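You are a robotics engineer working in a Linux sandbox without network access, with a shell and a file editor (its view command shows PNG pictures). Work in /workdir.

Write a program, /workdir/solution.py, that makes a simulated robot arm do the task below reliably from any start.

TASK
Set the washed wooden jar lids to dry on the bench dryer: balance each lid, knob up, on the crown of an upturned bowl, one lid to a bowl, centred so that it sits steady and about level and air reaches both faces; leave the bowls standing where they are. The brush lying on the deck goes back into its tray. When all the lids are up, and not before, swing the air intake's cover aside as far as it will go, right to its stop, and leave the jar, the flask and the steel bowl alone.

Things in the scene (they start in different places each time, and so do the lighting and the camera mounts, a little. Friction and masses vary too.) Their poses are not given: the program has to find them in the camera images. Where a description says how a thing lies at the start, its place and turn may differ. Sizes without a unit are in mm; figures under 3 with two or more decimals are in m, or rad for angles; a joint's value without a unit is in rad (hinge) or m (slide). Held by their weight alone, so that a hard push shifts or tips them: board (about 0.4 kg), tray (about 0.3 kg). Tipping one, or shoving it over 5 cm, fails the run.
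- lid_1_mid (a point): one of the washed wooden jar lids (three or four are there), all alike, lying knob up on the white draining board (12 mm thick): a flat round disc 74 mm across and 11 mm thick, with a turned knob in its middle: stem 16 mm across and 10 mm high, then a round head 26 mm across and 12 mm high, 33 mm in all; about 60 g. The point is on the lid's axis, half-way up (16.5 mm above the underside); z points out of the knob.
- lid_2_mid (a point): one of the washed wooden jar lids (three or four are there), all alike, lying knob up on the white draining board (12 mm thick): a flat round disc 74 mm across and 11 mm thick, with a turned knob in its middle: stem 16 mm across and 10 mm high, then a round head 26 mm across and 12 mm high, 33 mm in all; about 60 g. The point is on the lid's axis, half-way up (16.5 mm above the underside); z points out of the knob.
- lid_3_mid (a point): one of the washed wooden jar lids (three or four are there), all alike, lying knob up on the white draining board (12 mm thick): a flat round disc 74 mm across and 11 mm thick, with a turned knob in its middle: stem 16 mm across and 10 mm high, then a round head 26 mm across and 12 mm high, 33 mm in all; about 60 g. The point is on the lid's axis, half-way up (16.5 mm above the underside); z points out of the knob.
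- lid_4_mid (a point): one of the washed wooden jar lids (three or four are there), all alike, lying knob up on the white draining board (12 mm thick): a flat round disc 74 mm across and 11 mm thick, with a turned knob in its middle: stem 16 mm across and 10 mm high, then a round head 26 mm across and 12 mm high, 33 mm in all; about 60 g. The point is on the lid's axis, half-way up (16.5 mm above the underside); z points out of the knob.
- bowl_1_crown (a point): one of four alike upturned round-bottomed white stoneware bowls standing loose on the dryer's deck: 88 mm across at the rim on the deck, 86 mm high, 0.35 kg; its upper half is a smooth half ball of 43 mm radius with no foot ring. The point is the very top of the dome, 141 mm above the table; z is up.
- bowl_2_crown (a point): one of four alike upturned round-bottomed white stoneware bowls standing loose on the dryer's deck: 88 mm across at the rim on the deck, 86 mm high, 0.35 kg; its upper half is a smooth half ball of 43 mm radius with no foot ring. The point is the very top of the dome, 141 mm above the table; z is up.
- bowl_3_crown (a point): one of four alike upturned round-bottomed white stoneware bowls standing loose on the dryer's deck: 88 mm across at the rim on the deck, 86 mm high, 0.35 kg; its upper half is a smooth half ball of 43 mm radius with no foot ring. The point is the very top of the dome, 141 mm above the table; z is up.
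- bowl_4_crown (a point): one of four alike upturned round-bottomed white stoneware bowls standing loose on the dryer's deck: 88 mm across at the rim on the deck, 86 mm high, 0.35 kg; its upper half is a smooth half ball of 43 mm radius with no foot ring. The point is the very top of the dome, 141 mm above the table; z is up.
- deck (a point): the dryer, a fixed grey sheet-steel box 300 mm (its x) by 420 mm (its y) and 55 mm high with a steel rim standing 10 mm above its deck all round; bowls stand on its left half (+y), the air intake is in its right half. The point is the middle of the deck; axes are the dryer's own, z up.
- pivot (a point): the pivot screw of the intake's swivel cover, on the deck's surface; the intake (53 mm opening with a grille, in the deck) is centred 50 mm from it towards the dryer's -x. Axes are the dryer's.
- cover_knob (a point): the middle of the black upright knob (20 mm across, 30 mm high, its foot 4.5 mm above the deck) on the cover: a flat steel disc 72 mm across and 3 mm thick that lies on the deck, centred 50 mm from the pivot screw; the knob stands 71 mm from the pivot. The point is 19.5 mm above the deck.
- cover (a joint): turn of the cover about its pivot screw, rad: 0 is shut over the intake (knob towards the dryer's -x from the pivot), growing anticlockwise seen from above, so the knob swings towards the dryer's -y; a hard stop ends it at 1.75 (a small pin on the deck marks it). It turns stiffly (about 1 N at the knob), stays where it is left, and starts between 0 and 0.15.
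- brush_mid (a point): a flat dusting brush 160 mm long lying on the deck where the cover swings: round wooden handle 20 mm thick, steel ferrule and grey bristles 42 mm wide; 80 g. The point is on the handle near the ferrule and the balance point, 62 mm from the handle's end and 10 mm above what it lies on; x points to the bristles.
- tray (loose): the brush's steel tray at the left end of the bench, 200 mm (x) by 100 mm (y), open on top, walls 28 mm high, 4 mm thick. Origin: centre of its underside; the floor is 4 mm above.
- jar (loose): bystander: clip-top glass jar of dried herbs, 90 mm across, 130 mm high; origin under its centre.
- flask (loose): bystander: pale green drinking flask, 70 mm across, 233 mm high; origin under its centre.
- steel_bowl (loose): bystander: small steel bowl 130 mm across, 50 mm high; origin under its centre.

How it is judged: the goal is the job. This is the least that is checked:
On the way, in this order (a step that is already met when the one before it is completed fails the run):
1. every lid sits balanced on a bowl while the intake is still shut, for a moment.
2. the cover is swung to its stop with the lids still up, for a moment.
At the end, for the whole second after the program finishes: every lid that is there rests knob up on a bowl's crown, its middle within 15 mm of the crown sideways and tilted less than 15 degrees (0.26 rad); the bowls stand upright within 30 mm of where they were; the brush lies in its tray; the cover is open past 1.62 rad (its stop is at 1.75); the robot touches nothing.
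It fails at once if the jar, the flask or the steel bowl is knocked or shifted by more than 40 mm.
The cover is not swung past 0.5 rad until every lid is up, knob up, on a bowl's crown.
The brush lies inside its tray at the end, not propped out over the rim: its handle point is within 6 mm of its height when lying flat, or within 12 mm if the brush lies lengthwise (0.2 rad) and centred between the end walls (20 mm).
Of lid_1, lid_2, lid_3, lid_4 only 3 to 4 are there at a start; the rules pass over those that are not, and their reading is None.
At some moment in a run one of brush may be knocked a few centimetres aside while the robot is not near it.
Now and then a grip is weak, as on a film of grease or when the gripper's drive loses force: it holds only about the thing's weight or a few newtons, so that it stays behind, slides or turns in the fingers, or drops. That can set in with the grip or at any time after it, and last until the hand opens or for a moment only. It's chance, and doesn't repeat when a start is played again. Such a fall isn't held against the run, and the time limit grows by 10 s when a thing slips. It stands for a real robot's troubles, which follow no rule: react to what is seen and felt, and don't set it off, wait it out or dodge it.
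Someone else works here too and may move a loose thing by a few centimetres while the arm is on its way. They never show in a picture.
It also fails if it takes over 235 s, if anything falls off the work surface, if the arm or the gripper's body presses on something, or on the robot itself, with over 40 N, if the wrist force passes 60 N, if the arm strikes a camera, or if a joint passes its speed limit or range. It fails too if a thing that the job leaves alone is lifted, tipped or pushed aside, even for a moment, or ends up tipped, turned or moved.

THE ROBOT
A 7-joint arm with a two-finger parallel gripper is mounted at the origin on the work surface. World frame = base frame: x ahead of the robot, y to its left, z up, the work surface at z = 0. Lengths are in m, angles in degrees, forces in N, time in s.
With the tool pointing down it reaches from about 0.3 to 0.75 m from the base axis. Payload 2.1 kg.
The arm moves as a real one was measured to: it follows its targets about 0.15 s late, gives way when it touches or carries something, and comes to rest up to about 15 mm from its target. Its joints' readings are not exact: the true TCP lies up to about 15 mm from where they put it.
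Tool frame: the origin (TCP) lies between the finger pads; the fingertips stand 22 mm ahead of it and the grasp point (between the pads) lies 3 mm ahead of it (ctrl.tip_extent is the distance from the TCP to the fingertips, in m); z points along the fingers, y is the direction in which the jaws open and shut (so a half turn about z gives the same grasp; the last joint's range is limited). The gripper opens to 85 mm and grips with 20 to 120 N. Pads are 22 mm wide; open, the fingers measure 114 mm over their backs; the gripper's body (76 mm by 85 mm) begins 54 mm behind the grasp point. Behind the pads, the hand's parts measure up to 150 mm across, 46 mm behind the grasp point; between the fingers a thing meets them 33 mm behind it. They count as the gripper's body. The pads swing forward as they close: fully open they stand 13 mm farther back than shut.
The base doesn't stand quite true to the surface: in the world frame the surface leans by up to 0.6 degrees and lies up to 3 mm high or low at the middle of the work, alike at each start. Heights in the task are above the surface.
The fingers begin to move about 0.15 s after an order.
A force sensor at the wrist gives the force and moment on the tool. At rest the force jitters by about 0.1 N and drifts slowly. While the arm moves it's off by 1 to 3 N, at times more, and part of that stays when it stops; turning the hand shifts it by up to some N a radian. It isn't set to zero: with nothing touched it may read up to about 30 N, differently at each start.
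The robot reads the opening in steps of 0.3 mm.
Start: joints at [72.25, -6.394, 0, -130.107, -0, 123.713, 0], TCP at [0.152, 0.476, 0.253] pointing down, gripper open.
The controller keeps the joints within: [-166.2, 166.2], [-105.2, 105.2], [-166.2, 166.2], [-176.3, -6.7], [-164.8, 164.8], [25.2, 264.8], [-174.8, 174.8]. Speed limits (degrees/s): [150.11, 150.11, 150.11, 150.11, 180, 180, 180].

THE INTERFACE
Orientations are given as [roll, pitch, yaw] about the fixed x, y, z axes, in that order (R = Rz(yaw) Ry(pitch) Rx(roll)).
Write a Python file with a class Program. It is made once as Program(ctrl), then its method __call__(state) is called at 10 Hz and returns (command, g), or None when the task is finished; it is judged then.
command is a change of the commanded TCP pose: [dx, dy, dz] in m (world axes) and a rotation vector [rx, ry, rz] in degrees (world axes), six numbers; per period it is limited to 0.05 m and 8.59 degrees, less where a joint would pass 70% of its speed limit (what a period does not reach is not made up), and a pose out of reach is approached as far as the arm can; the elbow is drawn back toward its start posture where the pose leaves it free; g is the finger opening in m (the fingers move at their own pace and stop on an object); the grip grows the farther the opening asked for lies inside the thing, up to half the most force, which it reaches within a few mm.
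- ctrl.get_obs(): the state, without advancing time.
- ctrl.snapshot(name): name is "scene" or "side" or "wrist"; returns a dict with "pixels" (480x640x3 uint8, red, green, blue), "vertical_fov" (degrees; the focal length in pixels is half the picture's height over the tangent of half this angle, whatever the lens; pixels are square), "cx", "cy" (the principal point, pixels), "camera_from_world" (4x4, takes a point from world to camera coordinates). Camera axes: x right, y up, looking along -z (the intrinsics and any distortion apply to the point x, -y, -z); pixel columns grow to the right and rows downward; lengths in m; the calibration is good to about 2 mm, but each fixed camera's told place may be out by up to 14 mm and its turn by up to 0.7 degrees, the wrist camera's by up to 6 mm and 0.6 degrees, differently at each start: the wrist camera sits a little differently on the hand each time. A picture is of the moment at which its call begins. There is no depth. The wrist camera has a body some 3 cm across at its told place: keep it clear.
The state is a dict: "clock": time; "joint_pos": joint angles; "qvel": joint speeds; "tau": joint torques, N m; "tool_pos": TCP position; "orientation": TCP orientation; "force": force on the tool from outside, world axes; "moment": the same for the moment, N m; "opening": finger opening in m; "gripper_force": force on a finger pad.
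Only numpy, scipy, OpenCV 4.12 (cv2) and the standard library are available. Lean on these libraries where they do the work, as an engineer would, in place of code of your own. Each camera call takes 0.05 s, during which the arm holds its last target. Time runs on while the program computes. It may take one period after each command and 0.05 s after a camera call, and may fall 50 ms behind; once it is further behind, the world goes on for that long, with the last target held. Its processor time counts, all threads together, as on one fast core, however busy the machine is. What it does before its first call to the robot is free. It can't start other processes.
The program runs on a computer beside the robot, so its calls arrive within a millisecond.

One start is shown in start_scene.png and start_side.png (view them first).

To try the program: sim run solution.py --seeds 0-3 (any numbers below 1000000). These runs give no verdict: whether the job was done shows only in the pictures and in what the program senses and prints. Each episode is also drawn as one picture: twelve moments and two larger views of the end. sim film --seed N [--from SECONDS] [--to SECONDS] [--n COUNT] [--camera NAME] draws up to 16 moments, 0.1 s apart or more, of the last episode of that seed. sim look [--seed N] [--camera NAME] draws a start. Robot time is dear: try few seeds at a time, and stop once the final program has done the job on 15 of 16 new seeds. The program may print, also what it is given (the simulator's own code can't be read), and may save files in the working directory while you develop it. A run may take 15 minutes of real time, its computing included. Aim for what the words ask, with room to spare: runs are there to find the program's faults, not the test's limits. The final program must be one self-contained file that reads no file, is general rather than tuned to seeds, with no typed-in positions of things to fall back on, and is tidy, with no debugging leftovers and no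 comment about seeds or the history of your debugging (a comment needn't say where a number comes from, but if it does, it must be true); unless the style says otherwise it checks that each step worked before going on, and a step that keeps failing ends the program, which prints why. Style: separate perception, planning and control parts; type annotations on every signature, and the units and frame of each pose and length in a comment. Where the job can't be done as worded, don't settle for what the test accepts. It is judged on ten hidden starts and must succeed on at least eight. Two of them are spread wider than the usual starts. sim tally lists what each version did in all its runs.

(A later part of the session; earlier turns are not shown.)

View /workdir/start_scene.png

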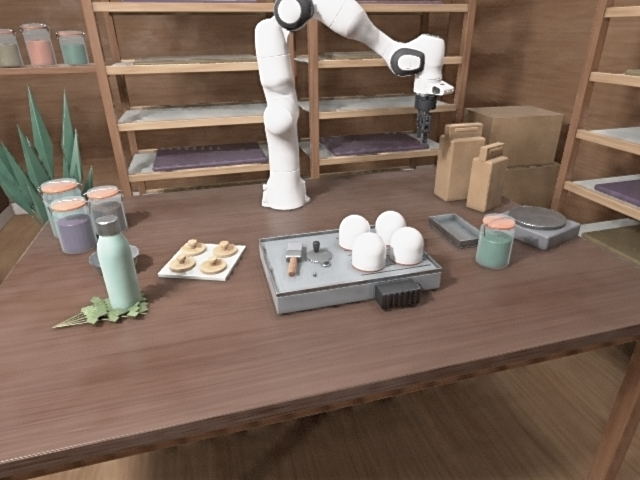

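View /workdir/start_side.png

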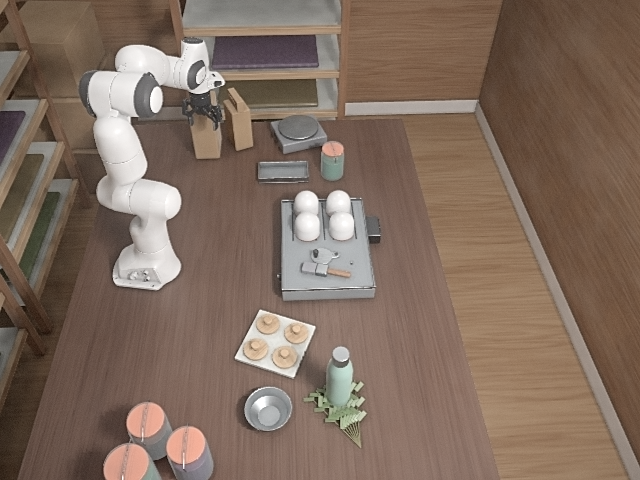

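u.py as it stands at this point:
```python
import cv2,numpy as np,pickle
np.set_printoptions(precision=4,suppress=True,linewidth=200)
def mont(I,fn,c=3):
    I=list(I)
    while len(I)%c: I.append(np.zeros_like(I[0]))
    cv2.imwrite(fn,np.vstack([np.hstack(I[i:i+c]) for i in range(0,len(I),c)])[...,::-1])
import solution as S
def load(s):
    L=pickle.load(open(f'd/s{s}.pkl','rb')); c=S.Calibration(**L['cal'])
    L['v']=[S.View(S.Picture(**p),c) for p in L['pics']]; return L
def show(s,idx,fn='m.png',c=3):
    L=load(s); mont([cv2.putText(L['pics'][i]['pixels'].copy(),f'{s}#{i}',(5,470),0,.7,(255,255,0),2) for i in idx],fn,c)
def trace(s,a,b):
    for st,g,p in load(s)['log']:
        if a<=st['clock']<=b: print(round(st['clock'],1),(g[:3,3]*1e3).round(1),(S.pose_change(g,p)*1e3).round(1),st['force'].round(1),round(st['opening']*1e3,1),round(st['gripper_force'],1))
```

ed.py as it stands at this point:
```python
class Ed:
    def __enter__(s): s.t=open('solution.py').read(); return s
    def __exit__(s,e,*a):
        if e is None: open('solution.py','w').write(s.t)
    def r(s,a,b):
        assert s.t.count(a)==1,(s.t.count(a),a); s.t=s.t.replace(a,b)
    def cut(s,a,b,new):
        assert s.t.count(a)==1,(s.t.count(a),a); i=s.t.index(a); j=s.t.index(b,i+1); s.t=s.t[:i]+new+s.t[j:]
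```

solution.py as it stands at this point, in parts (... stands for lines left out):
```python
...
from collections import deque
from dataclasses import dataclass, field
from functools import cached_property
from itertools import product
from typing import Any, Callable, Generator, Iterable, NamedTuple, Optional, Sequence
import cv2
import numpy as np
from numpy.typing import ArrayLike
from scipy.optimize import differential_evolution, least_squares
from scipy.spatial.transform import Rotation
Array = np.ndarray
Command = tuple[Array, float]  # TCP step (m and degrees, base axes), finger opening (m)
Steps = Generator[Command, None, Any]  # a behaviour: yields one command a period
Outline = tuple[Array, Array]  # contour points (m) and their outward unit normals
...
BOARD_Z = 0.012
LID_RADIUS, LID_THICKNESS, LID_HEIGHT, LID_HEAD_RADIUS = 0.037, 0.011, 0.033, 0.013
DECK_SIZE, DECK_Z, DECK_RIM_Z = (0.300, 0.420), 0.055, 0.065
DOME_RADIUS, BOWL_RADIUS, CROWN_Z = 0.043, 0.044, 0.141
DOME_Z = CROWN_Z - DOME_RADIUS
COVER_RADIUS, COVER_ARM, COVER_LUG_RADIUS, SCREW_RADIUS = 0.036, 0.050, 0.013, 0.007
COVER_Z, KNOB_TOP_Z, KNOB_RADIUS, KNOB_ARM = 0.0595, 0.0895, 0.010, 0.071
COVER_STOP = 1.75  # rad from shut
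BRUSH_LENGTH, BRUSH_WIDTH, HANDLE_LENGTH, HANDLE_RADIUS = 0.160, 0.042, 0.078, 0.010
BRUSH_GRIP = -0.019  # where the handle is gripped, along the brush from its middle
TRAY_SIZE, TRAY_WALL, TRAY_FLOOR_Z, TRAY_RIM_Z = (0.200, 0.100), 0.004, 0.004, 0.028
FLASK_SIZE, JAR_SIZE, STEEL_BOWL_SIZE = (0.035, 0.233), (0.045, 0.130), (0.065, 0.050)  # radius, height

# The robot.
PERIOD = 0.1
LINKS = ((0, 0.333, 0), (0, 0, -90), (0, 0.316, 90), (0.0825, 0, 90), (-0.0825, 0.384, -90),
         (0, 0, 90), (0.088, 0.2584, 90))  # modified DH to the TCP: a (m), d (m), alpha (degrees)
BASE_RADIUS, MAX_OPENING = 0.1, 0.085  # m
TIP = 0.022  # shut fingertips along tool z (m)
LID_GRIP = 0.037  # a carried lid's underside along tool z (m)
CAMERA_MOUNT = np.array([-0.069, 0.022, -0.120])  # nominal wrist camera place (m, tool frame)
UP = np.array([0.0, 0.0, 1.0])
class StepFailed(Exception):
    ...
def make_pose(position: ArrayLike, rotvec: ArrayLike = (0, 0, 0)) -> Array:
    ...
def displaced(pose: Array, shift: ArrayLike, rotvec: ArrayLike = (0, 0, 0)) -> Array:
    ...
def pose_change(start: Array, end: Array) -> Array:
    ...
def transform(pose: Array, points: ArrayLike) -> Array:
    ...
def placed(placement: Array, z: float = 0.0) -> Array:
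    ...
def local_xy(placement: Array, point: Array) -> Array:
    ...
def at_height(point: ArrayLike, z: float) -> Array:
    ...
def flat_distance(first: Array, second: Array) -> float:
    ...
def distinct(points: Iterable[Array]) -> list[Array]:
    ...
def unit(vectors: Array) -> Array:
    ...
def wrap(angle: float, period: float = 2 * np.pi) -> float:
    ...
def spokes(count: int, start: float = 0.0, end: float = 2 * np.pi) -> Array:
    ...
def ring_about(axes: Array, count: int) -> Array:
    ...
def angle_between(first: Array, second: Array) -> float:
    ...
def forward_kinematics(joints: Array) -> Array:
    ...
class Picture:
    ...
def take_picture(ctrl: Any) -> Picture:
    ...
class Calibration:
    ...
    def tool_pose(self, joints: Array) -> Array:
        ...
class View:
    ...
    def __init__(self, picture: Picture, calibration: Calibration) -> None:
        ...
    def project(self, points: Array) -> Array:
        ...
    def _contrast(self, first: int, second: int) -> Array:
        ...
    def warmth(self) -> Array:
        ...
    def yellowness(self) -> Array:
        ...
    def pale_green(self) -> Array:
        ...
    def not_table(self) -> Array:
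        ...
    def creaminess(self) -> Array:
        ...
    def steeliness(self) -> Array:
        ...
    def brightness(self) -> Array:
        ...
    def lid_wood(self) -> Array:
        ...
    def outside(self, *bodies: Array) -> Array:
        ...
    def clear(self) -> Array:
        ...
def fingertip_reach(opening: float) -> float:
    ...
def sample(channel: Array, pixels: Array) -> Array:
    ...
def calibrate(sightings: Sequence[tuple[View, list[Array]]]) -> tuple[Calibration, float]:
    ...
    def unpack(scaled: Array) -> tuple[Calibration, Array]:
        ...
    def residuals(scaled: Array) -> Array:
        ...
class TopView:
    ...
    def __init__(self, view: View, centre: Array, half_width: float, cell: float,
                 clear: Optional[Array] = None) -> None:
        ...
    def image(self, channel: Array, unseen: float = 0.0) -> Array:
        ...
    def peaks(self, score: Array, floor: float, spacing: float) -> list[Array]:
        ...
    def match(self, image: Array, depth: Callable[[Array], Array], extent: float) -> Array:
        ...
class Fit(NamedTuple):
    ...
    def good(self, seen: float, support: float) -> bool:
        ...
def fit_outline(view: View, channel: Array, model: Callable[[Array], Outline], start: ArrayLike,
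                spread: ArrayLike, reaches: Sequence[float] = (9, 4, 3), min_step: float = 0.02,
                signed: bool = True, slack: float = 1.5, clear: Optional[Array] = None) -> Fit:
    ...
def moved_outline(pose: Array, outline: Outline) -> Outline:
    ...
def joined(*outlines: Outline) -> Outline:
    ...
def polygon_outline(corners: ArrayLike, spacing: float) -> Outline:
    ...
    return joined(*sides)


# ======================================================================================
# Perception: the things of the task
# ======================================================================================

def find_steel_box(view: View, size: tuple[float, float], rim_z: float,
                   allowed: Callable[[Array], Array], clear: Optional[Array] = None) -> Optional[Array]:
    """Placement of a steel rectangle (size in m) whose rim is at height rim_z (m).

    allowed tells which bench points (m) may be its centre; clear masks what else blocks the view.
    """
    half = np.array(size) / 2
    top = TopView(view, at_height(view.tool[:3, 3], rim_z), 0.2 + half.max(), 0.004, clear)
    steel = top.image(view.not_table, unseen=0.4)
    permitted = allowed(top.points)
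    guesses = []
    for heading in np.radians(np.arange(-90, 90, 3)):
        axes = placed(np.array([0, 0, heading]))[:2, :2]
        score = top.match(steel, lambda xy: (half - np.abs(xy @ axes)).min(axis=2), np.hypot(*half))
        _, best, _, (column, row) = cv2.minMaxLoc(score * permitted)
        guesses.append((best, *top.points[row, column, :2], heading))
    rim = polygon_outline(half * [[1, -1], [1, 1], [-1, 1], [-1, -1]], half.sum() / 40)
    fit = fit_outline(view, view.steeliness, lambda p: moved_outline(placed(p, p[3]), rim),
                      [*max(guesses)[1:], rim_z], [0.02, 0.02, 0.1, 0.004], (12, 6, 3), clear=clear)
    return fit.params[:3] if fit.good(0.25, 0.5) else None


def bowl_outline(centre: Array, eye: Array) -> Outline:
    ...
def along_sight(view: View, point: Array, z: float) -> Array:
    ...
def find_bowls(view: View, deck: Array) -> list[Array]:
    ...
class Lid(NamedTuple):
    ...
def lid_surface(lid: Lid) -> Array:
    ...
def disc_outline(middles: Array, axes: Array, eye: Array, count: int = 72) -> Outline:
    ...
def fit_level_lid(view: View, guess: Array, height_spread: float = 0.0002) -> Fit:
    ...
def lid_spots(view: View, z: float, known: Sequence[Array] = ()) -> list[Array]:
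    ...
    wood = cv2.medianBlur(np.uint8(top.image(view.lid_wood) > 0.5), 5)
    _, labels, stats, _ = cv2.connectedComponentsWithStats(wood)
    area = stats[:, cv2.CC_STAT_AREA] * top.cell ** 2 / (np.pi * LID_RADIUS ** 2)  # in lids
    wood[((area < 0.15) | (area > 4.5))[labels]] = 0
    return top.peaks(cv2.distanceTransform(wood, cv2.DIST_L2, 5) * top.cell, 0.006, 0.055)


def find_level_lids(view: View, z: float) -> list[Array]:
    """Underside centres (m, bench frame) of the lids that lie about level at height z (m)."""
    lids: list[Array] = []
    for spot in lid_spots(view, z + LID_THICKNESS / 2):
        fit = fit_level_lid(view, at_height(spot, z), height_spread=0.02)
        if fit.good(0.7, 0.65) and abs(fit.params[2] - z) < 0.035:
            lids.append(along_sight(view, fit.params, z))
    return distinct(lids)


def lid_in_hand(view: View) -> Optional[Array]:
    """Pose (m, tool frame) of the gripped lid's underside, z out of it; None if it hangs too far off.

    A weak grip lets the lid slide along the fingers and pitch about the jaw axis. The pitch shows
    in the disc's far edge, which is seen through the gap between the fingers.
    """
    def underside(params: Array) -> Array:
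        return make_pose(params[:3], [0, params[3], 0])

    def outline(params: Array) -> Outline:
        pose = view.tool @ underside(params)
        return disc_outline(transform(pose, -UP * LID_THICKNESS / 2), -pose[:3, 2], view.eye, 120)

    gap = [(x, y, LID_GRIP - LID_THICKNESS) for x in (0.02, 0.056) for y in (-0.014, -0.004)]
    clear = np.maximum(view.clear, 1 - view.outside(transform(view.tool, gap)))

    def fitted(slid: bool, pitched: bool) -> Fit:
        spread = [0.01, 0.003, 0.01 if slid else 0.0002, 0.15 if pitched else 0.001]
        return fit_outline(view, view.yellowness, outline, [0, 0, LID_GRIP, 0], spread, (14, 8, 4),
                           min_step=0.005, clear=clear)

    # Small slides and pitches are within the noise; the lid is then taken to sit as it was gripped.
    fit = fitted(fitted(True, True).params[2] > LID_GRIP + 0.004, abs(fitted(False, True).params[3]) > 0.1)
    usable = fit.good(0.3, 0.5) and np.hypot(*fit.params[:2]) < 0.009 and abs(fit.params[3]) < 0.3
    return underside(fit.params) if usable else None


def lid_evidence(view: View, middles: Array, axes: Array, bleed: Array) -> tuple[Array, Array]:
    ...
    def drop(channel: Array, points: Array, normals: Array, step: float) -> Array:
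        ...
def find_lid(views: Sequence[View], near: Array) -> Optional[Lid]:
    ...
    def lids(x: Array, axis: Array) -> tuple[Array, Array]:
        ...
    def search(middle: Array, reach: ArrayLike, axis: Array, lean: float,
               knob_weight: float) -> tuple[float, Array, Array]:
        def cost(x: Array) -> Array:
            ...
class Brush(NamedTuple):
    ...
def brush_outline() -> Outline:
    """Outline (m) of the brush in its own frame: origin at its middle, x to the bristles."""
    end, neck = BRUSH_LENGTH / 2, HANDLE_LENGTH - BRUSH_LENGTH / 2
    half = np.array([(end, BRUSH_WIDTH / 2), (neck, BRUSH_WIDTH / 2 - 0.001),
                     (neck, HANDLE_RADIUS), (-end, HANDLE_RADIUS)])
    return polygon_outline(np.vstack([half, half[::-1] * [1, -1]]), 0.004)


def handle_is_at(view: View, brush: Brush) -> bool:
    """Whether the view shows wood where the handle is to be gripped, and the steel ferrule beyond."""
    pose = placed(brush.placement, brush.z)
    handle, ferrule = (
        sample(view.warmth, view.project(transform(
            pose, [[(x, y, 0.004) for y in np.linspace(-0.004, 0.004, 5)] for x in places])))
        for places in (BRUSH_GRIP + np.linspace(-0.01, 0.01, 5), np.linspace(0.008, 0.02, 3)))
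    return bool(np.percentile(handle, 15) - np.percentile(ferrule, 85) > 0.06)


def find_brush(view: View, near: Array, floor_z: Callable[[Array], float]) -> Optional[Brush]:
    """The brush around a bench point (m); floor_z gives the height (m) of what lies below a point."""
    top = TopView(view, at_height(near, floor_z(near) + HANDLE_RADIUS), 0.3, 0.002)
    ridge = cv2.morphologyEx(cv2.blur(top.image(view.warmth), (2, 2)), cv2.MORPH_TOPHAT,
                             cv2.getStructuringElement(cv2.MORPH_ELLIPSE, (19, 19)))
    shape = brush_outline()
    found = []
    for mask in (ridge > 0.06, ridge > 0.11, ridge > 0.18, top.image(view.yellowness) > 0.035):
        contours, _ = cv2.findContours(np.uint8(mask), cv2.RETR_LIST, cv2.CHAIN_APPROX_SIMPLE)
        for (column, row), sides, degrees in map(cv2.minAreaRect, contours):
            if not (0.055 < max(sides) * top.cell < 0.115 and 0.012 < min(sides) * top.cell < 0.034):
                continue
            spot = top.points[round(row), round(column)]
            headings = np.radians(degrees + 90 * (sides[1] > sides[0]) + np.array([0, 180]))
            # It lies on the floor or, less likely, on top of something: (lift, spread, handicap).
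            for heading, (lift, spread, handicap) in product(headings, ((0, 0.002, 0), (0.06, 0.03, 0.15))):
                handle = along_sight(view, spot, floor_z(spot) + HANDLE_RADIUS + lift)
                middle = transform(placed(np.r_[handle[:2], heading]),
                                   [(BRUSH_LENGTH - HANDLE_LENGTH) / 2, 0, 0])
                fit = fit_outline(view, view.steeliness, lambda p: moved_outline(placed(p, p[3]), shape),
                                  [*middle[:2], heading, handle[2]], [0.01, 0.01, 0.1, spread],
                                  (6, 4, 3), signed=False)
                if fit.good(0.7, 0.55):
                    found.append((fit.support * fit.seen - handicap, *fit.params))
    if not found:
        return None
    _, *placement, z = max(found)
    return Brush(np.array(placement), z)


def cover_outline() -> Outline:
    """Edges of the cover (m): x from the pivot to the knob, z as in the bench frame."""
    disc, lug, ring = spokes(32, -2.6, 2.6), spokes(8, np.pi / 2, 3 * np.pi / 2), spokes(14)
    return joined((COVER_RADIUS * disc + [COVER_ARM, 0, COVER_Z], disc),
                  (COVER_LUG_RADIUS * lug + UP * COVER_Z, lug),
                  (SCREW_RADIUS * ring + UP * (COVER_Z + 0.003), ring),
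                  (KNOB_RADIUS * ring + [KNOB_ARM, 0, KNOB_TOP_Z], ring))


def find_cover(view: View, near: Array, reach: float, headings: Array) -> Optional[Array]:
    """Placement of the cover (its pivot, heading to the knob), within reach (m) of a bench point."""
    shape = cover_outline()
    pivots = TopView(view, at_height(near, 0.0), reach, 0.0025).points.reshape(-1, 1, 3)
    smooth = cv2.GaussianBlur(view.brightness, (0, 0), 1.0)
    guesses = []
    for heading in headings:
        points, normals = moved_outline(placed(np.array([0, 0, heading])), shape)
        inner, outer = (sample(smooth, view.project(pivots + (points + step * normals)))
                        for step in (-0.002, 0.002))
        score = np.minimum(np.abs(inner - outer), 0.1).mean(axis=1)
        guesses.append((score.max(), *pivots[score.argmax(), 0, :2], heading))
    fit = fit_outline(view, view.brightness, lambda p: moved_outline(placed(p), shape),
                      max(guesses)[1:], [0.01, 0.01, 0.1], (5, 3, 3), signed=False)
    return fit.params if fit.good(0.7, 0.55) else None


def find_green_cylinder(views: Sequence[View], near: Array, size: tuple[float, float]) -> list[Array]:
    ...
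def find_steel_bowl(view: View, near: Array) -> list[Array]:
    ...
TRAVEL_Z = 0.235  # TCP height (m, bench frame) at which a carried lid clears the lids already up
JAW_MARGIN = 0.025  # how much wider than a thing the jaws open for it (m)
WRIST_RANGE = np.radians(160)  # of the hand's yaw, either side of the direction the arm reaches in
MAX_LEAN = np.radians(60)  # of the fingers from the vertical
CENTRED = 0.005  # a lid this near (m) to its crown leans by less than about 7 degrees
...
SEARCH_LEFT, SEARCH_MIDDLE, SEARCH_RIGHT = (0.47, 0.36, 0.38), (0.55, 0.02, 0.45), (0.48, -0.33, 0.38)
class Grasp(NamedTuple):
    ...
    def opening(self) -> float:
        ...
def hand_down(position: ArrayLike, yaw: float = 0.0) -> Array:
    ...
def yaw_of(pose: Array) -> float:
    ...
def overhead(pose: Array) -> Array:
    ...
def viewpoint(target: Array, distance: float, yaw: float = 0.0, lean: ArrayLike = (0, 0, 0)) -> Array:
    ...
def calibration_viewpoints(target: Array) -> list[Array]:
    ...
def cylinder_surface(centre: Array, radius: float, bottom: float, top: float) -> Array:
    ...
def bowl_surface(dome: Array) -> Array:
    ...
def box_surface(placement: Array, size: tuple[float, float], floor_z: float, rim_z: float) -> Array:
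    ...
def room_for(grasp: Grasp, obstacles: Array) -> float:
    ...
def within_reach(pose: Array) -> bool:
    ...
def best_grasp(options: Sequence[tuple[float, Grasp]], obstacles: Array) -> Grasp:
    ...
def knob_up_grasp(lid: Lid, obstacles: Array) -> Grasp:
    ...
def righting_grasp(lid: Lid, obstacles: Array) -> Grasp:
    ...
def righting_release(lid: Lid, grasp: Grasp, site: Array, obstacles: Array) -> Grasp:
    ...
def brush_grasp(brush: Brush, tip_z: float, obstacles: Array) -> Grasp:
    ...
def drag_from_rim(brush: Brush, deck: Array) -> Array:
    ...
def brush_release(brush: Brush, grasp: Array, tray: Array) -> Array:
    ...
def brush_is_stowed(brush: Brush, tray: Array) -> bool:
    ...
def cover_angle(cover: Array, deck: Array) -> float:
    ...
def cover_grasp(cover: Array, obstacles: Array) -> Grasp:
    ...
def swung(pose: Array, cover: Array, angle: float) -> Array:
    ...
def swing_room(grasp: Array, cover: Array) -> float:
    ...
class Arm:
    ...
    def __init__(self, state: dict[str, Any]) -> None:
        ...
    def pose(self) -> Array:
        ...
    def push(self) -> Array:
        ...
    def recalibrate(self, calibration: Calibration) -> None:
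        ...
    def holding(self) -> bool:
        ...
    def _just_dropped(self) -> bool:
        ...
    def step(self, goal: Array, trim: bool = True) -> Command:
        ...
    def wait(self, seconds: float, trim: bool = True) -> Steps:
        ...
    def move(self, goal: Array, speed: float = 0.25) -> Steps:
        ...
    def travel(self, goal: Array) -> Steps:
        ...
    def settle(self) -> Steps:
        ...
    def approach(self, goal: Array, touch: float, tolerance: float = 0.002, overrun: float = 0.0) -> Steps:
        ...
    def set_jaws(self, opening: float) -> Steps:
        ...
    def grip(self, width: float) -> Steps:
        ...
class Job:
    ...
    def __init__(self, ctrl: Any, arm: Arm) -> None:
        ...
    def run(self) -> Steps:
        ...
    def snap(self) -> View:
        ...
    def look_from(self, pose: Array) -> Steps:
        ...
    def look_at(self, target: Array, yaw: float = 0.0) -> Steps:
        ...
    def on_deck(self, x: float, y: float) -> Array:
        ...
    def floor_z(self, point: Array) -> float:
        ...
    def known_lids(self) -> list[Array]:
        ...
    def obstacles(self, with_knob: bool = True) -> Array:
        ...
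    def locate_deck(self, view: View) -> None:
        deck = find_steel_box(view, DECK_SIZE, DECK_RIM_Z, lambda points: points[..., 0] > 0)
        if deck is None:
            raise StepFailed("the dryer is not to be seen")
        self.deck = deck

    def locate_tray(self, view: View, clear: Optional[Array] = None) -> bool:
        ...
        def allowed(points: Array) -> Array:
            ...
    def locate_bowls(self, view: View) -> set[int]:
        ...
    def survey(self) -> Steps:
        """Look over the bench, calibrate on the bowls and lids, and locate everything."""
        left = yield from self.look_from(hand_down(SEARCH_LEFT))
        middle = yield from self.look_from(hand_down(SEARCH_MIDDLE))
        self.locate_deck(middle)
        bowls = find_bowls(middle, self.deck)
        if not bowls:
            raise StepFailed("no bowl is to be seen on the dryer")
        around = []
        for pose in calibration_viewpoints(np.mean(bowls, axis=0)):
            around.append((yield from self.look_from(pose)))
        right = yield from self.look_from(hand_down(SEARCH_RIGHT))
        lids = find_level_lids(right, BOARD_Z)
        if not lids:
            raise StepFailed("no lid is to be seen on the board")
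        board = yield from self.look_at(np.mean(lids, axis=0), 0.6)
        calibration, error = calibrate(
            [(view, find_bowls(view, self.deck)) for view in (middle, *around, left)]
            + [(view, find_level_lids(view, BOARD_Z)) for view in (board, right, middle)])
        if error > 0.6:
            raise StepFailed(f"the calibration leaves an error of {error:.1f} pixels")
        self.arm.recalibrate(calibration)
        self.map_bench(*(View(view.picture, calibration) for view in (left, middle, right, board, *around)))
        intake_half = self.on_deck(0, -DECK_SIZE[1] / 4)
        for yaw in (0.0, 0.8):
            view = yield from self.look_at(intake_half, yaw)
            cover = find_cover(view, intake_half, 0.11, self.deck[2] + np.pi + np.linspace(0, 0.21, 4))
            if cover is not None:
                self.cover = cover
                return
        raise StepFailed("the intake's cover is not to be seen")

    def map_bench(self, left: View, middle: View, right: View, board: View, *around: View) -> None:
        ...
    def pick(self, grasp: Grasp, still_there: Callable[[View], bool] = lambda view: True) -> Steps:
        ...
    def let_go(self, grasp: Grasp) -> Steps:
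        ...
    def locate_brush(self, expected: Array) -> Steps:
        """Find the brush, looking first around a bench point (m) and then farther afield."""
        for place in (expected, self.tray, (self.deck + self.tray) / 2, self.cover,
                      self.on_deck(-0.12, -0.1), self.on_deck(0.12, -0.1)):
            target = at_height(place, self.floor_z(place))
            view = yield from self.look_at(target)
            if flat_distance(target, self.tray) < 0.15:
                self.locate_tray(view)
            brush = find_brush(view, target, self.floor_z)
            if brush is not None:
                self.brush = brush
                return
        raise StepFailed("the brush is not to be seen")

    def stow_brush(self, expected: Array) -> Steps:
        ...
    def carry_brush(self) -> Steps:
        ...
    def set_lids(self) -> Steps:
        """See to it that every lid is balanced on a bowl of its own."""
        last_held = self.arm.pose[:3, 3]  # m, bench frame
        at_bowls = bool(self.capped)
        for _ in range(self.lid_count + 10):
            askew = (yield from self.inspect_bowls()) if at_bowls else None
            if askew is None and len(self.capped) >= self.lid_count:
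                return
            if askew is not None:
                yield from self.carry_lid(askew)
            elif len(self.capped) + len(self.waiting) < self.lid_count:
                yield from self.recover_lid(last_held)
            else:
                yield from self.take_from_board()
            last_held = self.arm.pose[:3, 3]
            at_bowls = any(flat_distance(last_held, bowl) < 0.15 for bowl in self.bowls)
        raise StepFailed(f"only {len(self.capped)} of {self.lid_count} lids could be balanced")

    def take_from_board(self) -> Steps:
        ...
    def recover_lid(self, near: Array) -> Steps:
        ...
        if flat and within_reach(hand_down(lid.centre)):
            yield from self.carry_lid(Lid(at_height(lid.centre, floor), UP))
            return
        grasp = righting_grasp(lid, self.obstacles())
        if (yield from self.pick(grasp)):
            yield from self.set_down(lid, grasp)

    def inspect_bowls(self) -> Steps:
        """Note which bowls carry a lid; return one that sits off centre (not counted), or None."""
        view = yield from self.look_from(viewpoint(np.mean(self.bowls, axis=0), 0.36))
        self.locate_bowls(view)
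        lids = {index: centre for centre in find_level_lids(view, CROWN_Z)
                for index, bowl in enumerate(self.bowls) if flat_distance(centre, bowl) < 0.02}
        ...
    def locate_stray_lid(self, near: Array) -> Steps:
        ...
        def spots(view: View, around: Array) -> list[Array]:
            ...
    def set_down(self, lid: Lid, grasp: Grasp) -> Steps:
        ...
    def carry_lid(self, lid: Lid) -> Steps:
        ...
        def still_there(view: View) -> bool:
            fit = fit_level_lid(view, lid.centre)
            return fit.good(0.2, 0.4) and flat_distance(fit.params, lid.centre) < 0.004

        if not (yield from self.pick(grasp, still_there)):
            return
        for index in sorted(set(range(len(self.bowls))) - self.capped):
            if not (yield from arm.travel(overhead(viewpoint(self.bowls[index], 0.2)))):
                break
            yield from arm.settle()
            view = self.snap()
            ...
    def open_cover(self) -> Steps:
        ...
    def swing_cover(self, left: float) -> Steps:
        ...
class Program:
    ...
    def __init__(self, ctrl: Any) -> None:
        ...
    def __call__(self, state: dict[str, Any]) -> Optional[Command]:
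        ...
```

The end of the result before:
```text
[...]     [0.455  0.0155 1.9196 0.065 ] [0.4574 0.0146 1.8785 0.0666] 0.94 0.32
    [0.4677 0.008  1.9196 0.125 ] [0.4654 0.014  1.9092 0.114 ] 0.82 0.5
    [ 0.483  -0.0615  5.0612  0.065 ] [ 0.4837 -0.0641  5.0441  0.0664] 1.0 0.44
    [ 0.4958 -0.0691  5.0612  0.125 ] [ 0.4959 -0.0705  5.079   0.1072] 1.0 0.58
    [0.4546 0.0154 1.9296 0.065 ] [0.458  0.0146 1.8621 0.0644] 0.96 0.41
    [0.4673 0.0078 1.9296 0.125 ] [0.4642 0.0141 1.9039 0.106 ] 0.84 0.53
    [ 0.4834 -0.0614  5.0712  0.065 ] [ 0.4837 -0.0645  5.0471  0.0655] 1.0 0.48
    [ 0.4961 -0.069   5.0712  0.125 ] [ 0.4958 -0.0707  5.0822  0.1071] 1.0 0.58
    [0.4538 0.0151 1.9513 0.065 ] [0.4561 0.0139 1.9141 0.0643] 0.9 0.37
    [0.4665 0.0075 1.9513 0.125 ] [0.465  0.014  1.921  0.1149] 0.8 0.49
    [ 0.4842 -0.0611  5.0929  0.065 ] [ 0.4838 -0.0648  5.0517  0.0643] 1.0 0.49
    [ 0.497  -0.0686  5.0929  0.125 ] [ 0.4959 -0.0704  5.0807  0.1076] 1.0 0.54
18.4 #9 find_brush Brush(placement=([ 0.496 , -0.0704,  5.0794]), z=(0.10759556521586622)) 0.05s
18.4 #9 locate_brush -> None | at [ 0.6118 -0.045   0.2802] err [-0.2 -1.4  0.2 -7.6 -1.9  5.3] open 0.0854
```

```bash
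cd /workdir; cat > a8.py <<'E'
from u import *
import re
def shape(hr,fr,neck):
    half=np.array([(.08,.021),(neck,fr),(neck,hr),(-.08,hr)]);return S.polygon_outline(np.vstack([half,half[::-1]*[1,-1]]),.004)
I=[];R=[]
for s in ['1a',2,3,4,5,6,7,'F8',100,101,102,103,104,105]:
    L=load(s);J=S.Job(None,None);J.__dict__.update(L['job'])
    for t in L['txt']:
        if 'find_brush Brush' in t:
            v=L['v'][int(t.split()[1][1:])];p=np.array(eval(re.search(r'\[.*?\]',t).group()));z=J.floor_z(p)+.01
            if s==104 and '#9 ' in t: p=np.array([.4837,-.0645,5.047])
            q=np.r_[S.transform(S.placed(p),[-.082,0,0])[:2],p[2]+np.pi];row=[]
            for ch,ms in((v.steeliness,.02),(v.brightness,.02),(v.brightness,.035),(np.dstack([v.brightness,.5*cv2.blur(v.warmth,(3,3))]),.03)):
              for sh in(S.brush_outline(),shape(.009,.0195,-.003)):
                row.append([S.fit_outline(v,ch,lambda p:S.moved_outline(S.placed(p,p[3]),sh),[*x,z],[.01,.01,.1,.002],(6,4,3),ms,False).support for x in(p,q)])
            R.append(row)
            x,y=np.meshgrid(np.arange(-.1,.1,.0005),np.arange(-.035,.035,.0005));im=S.sample(v.picture.pixels,v.project(S.transform(S.placed(p,z),np.dstack([x,y,0*x]))))
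            for a in S.brush_outline()[0]: cv2.circle(im,(int((a[0]+.1)/.0005),int((a[1]+.035)/.0005)),1,(255,0,0),-1)
            I.append(im)
R=np.array(R);print(R[...,0].min(0),R[...,0].mean(0),R[...,1].max(0),(R[...,0]-R[...,1]).min(0),sep='\n');mont(I,'m.png',4)
E
python3 a8.py
```

View /workdir/m.png

```text
[0.4639 0.5938 0.5052 0.5104 0.433  0.4792 0.5155 0.5104]
[0.7198 0.749  0.6949 0.7034 0.6689 0.6868 0.7231 0.7337]
[0.6957 0.7609 0.9348 0.7105 0.9348 0.6444 0.9348 0.9474]
[-0.0602  0.0725 -0.0806 -0.0855 -0.1119  0.0084 -0.1014 -0.2087]
```

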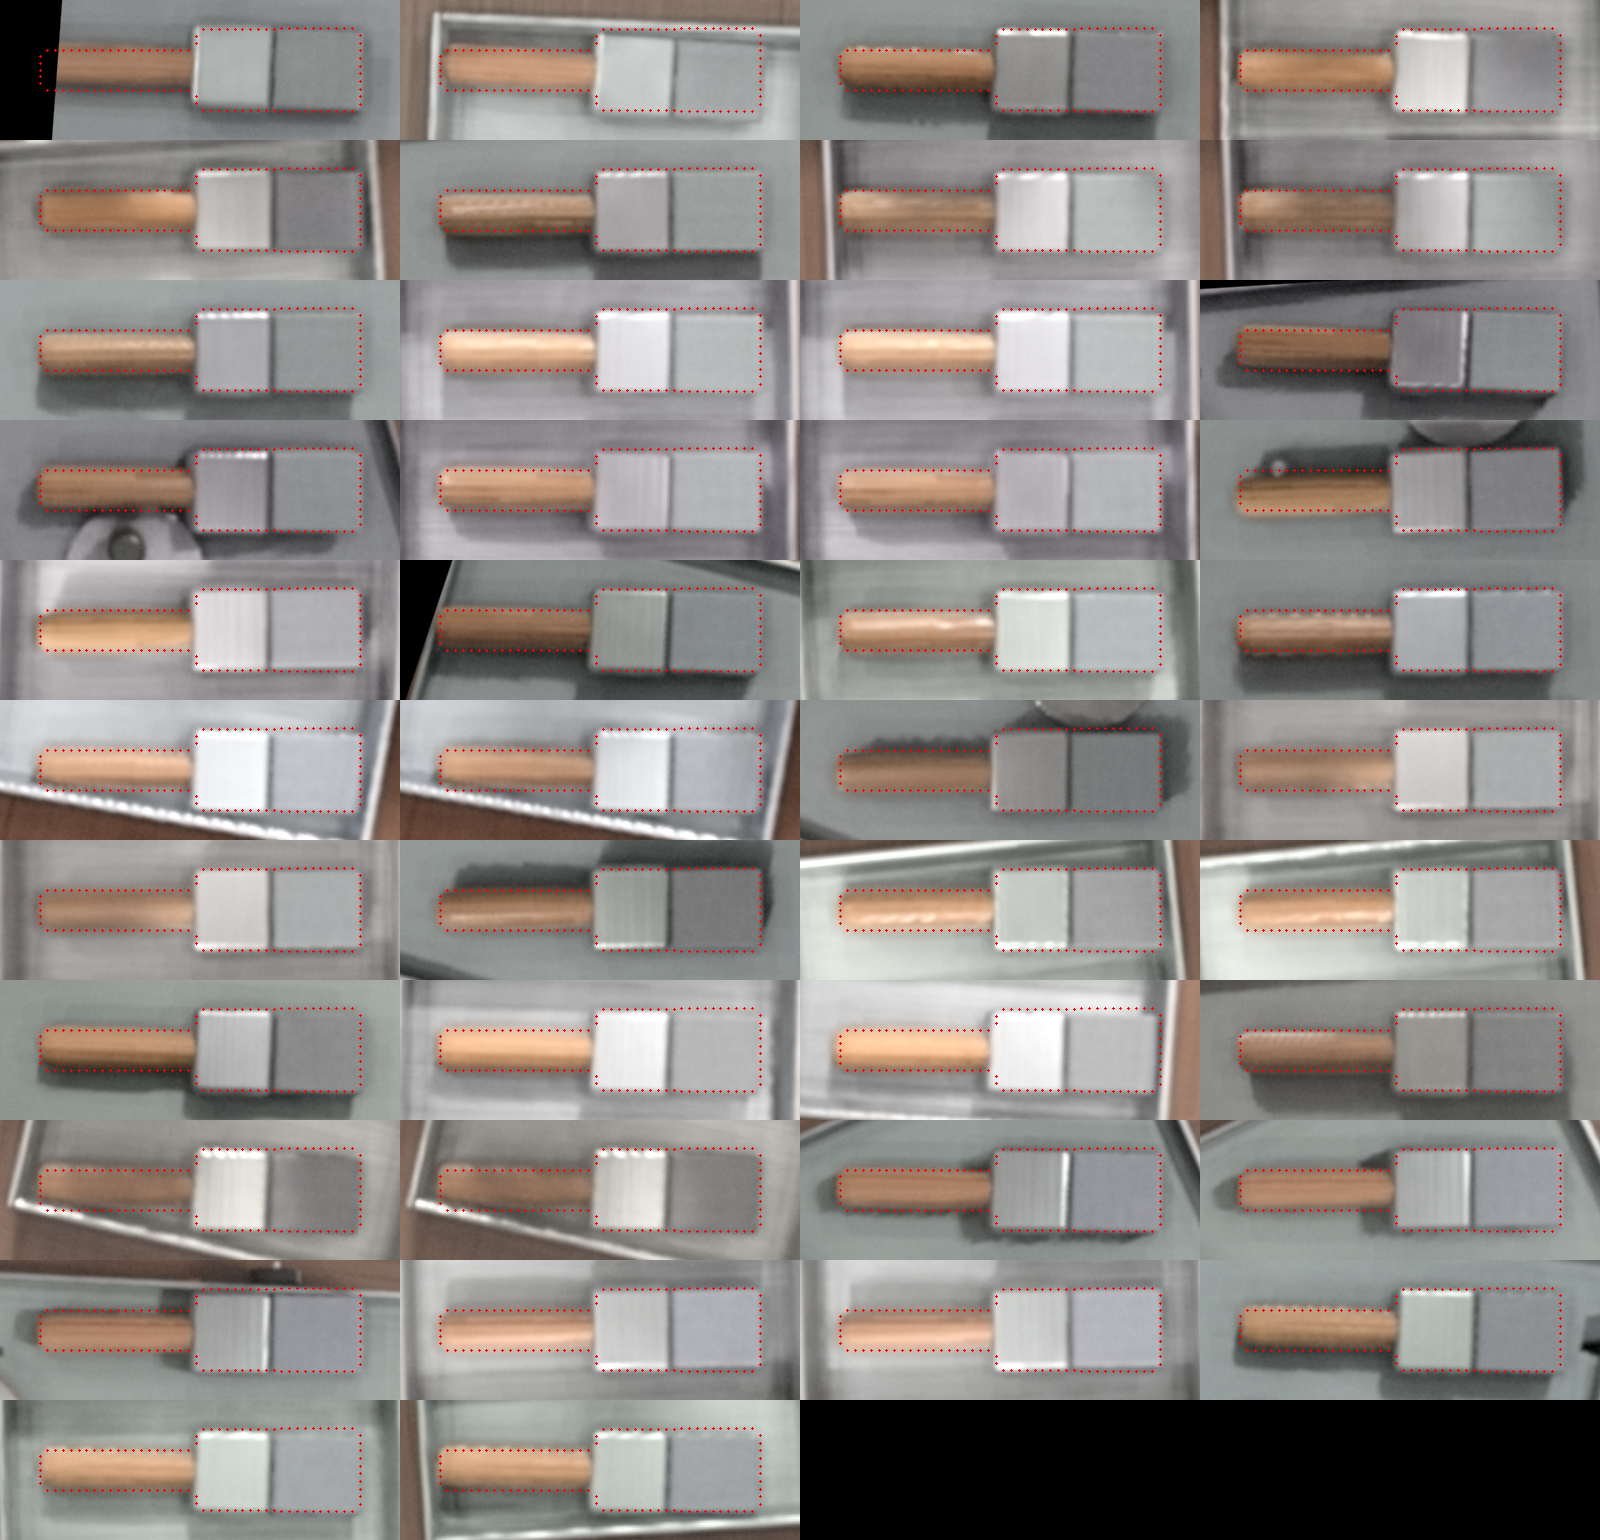

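```bash
cd /workdir; python3 - <<'E'
from ed import Ed
with Ed() as e:
    e.r("""(neck, BRUSH_WIDTH / 2 - 0.001),
                     (neck, HANDLE_RADIUS), (-end, HANDLE_RADIUS)])""","""(neck, BRUSH_WIDTH / 2 - 0.0015),
                     (neck, HANDLE_RADIUS - 0.001), (-end, HANDLE_RADIUS - 0.001)])""")
    e.r("0.160, 0.042, 0.078, 0.010\n","0.160, 0.042, 0.077, 0.010\nBRUSH_SEAM = 0.036  # where the ferrule meets the bristles, along the brush from its middle\n")
    e.r("def handle_is_at",'''def brush_patch(view: View, channel: Array, brush: Brush, along: Array, half_width: float) -> Array:
    """A channel on top of the brush: a row across it (m) for each place along it (m, brush frame)."""
    points = [[(x, y, 0.004) for y in np.linspace(-half_width, half_width, 7)] for x in along]
    return sample(channel, view.project(transform(placed(brush.placement, brush.z), points)))


def head_evidence(view: View, brush: Brush) -> float:
    """From 0 to 1: whether the brush's head is grey, with a dark seam where the bristles start."""
    strip = brush_patch(view, view.brightness, brush, BRUSH_SEAM + np.linspace(-0.008, 0.008, 25), 0.015)
    dip = np.minimum(strip[:4].mean(axis=0), strip[-4:].mean(axis=0)) - strip[4:-4].min(axis=0)
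    grey = brush_patch(view, view.warmth, brush, np.linspace(0.01, 0.07, 7), 0.012) < 0.1
    return float((0.3 + 0.7 * np.mean(dip > 0.025)) * grey.mean())


def handle_is_at''')
    e.cut("    pose = placed(brush.placement, brush.z)\n    handle, ferrule","    return bool(np.percentile","""    handle = brush_patch(view, view.warmth, brush, BRUSH_GRIP + np.linspace(-0.01, 0.01, 5), 0.004)
    ferrule = brush_patch(view, view.warmth, brush, np.linspace(0.008, 0.02, 3), 0.004)
""")
    e.r("(0.06, 0.03, 0.15)","(0.06, 0.03, 0.3)")
    e.cut("                if fit.good(0.7, 0.55):\n                    found","def cover_outline","""                brush = Brush(fit.params[:3], fit.params[3])
                if fit.good(0.7, 0.4):
                    found.append((fit.support * fit.seen + head_evidence(view, brush) - handicap, brush))
    score, brush = max(found, key=lambda option: option[0], default=(0.0, None))
    return brush if score > 1.0 else None


""")
    e.r("            view = yield from self.look_at(target)\n            if flat_distance(target, self.tray)","            view = yield from self.look_from(viewpoint(target, 0.39))\n            if flat_distance(target, self.tray)")
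E
cat > a8.py <<'E'
from u import *
import re,builtins
def mx(*a,**k):
    if k.get('default')==(0.0,None):
        f=a[0];b=builtins.max(f,key=lambda o:o[0]);o=[x[0] for x in f if S.flat_distance(x[1].placement,b[1].placement)>.015 or abs(x[1].z-b[1].z)>.015];print('%.2f/%.2f'%(b[0],builtins.max(o+[0])),end=' ')
    return builtins.max(*a,**k)
S.max=mx
for s in ['1a',2,3,4,5,6,7,'F8',100,101,102,103,104,105]:
    L=load(s);J=S.Job(None,None);J.__dict__.update(L['job']);print('\n',s,end=': ')
    for t in L['txt']:
        if 'find_brush Brush' in t:
            v=L['v'][int(t.split()[1][1:])];p=np.array(eval(re.search(r'\[.*?\]',t).group()));b=S.find_brush(v,p,J.floor_z)
            print('d%.0f z%.0f'%(S.flat_distance(b.placement,p)*1e3,b.z*1e3),int(S.brush_is_stowed(b,J.tray)),S.drag_from_rim(b,J.deck) if S.drag_from_rim(b,J.deck).any() else '',end=' | ')
E
python3 a8.py
cat > a9.py <<'E'
from u import *
import sys
fo=S.fit_outline;last=[]
def f(*a,**k):
    r=fo(*a,**k);last.append(r);return r
S.fit_outline=f
for s in sys.argv[1:]:
    L=load(s);J=S.Job(None,None);J.__dict__.update(L['job']);print('\n',s,end=': ')
    for t in L['txt']:
        i=int(t.split()[1][1:]);v=L['v'][i];last.clear()
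        if 'find_cover' in t: S.find_cover(v,J.cover,.005,J.deck[2]+np.pi+np.arange(-.1,1.9,.04));n='C'
        elif 'lid_in_hand' in t: S.lid_in_hand(v);n='H'
        elif 'find_steel_box' in t and i>8: J.locate_tray(v);n='T'
        elif 'find_steel_box' in t and i==1: J.locate_deck(v);n='D'
        elif 'inspect_bowls' in t: S.find_level_lids(v,.141);last[:]=[min((x for x in last if abs(x.params[2]-.141)<.03),key=lambda x:x.support)];n='L'
        elif 'find_level_lids' in t and '0.012' in t: S.find_level_lids(v,.012);last[:]=[min((x for x in last if abs(x.params[2]-.012)<.03),key=lambda x:x.support)];n='B'
        else: continue
        print(n+'%.0f'%(last[-1].support*100),end=' ')
E
python3 a9.py F7 F8 100 101 102 103 104 105
```

```text

 1a: 1.59/0.42 d2 z66 0  | 1.71/1.15 d1 z16 1  | 
 2: 1.76/0.66 d0 z66 0  | 1.70/0.68 d1 z15 1  | 1.60/0.54 d3 z16 1  | 
 3: 1.75/0.60 d1 z65 0  | 1.72/0.72 d1 z13 1  | 1.72/0.80 d2 z15 1  | 
 4: 1.76/0.71 d1 z64 0  | 1.72/0.50 d1 z14 1  | 1.71/0.50 d1 z14 1  | 
 5: 1.75/0.76 d2 z63 0  | 1.74/0.58 d1 z66 0  | 1.94/0.55 d1 z13 1  | 1.96/0.54 d0 z13 1  | 
 6: 1.81/1.03 d0 z66 0  | 1.83/1.18 d0 z15 1  | 
 7: 1.81/0.65 d1 z65 0  | 1.66/0.57 d2 z14 1  | 
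 F8: 1.80/1.52 d0 z67 0  | 1.76/0.81 d0 z15 1  | 1.74/1.23 d1 z15 1  | 
 100: 1.76/1.35 d0 z65 0  | 1.81/0.69 d0 z14 1  | 1.84/0.70 d0 z14 1  | 
 101: 1.82/0.79 d0 z66 0  | 1.89/1.11 d0 z15 1  | 1.89/1.09 d0 z14 1  | 
 102: 1.68/0.00 d0 z66 0  | 1.46/1.12 d1 z32 0  | 1.75/0.94 d0 z15 0  | 
 103: 1.83/1.25 d1 z64 0  | 1.74/0.57 d1 z13 1  | 1.81/0.81 d1 z13 1  | 
 104: 1.71/0.78 d14 z64 0  | 1.60/0.67 d1 z66 0  | 1.66/0.93 d1 z68 0 [ 0.0205 -0.0016  0.    ] | 1.86/0.70 d0 z14 1  | 1.86/0.77 d0 z14 1  | 
 105: 1.59/0.89 d1 z66 0  | 1.81/0.74 d0 z13 1  | 1.62/0.66 d1 z15 1  | 
 F7: D94 B19 B21 B21 B21 B21 B21 C84 T79 T100 T100 B93 H68 L92 B93 L89 H87 L90 B100 H85 L82 C82 C84 T100 L82 
 F8: D95 B85 B0 B0 B0 B0 B0 C94 T90 T100 T100 B82 H62 L38 B24 L93 H77 L74 B79 H77 L71 C93 C97 C94 T100 L78 H60 L90 
 100: D93 B23 B94 B94 B94 B94 B94 C69 T74 T100 T100 B96 H62 L81 B93 H85 L79 B88 H83 L76 B96 H85 L69 C76 C87 T100 L75 
 101: D94 B88 B90 B90 B90 B90 B90 C79 T90 T94 T100 B81 H74 L85 B82 H56 L88 B88 H94 L33 C79 C96 C87 T100 L88 
 102: D95 B31 B0 B0 B0 B0 B0 C78 T96 T100 T100 B100 H65 L93 B99 H85 L16 B100 H79 L0 B96 H74 L0 C78 C91 T100 L0 
 103: D97 B89 B29 B29 B29 B29 B29 C81 T93 T99 T100 B29 H65 L90 B81 H70 L85 B83 H83 L81 C76 C91 T100 L82 
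 104: D93 B100 B100 B100 B100 B100 B100 C94 T84 T91 T100 B100 H74 L94 B99 H73 L94 B100 H82 L89 B100 H80 L86 C88 C99 C85 T100 L89 
 105: D95 B21 B58 B58 B58 B58 B58 C75 T79 T96 T100 B99 H74 L34 B99 H76 L40 B100 H86 L30 C74 C97 C93 T100 L29
```

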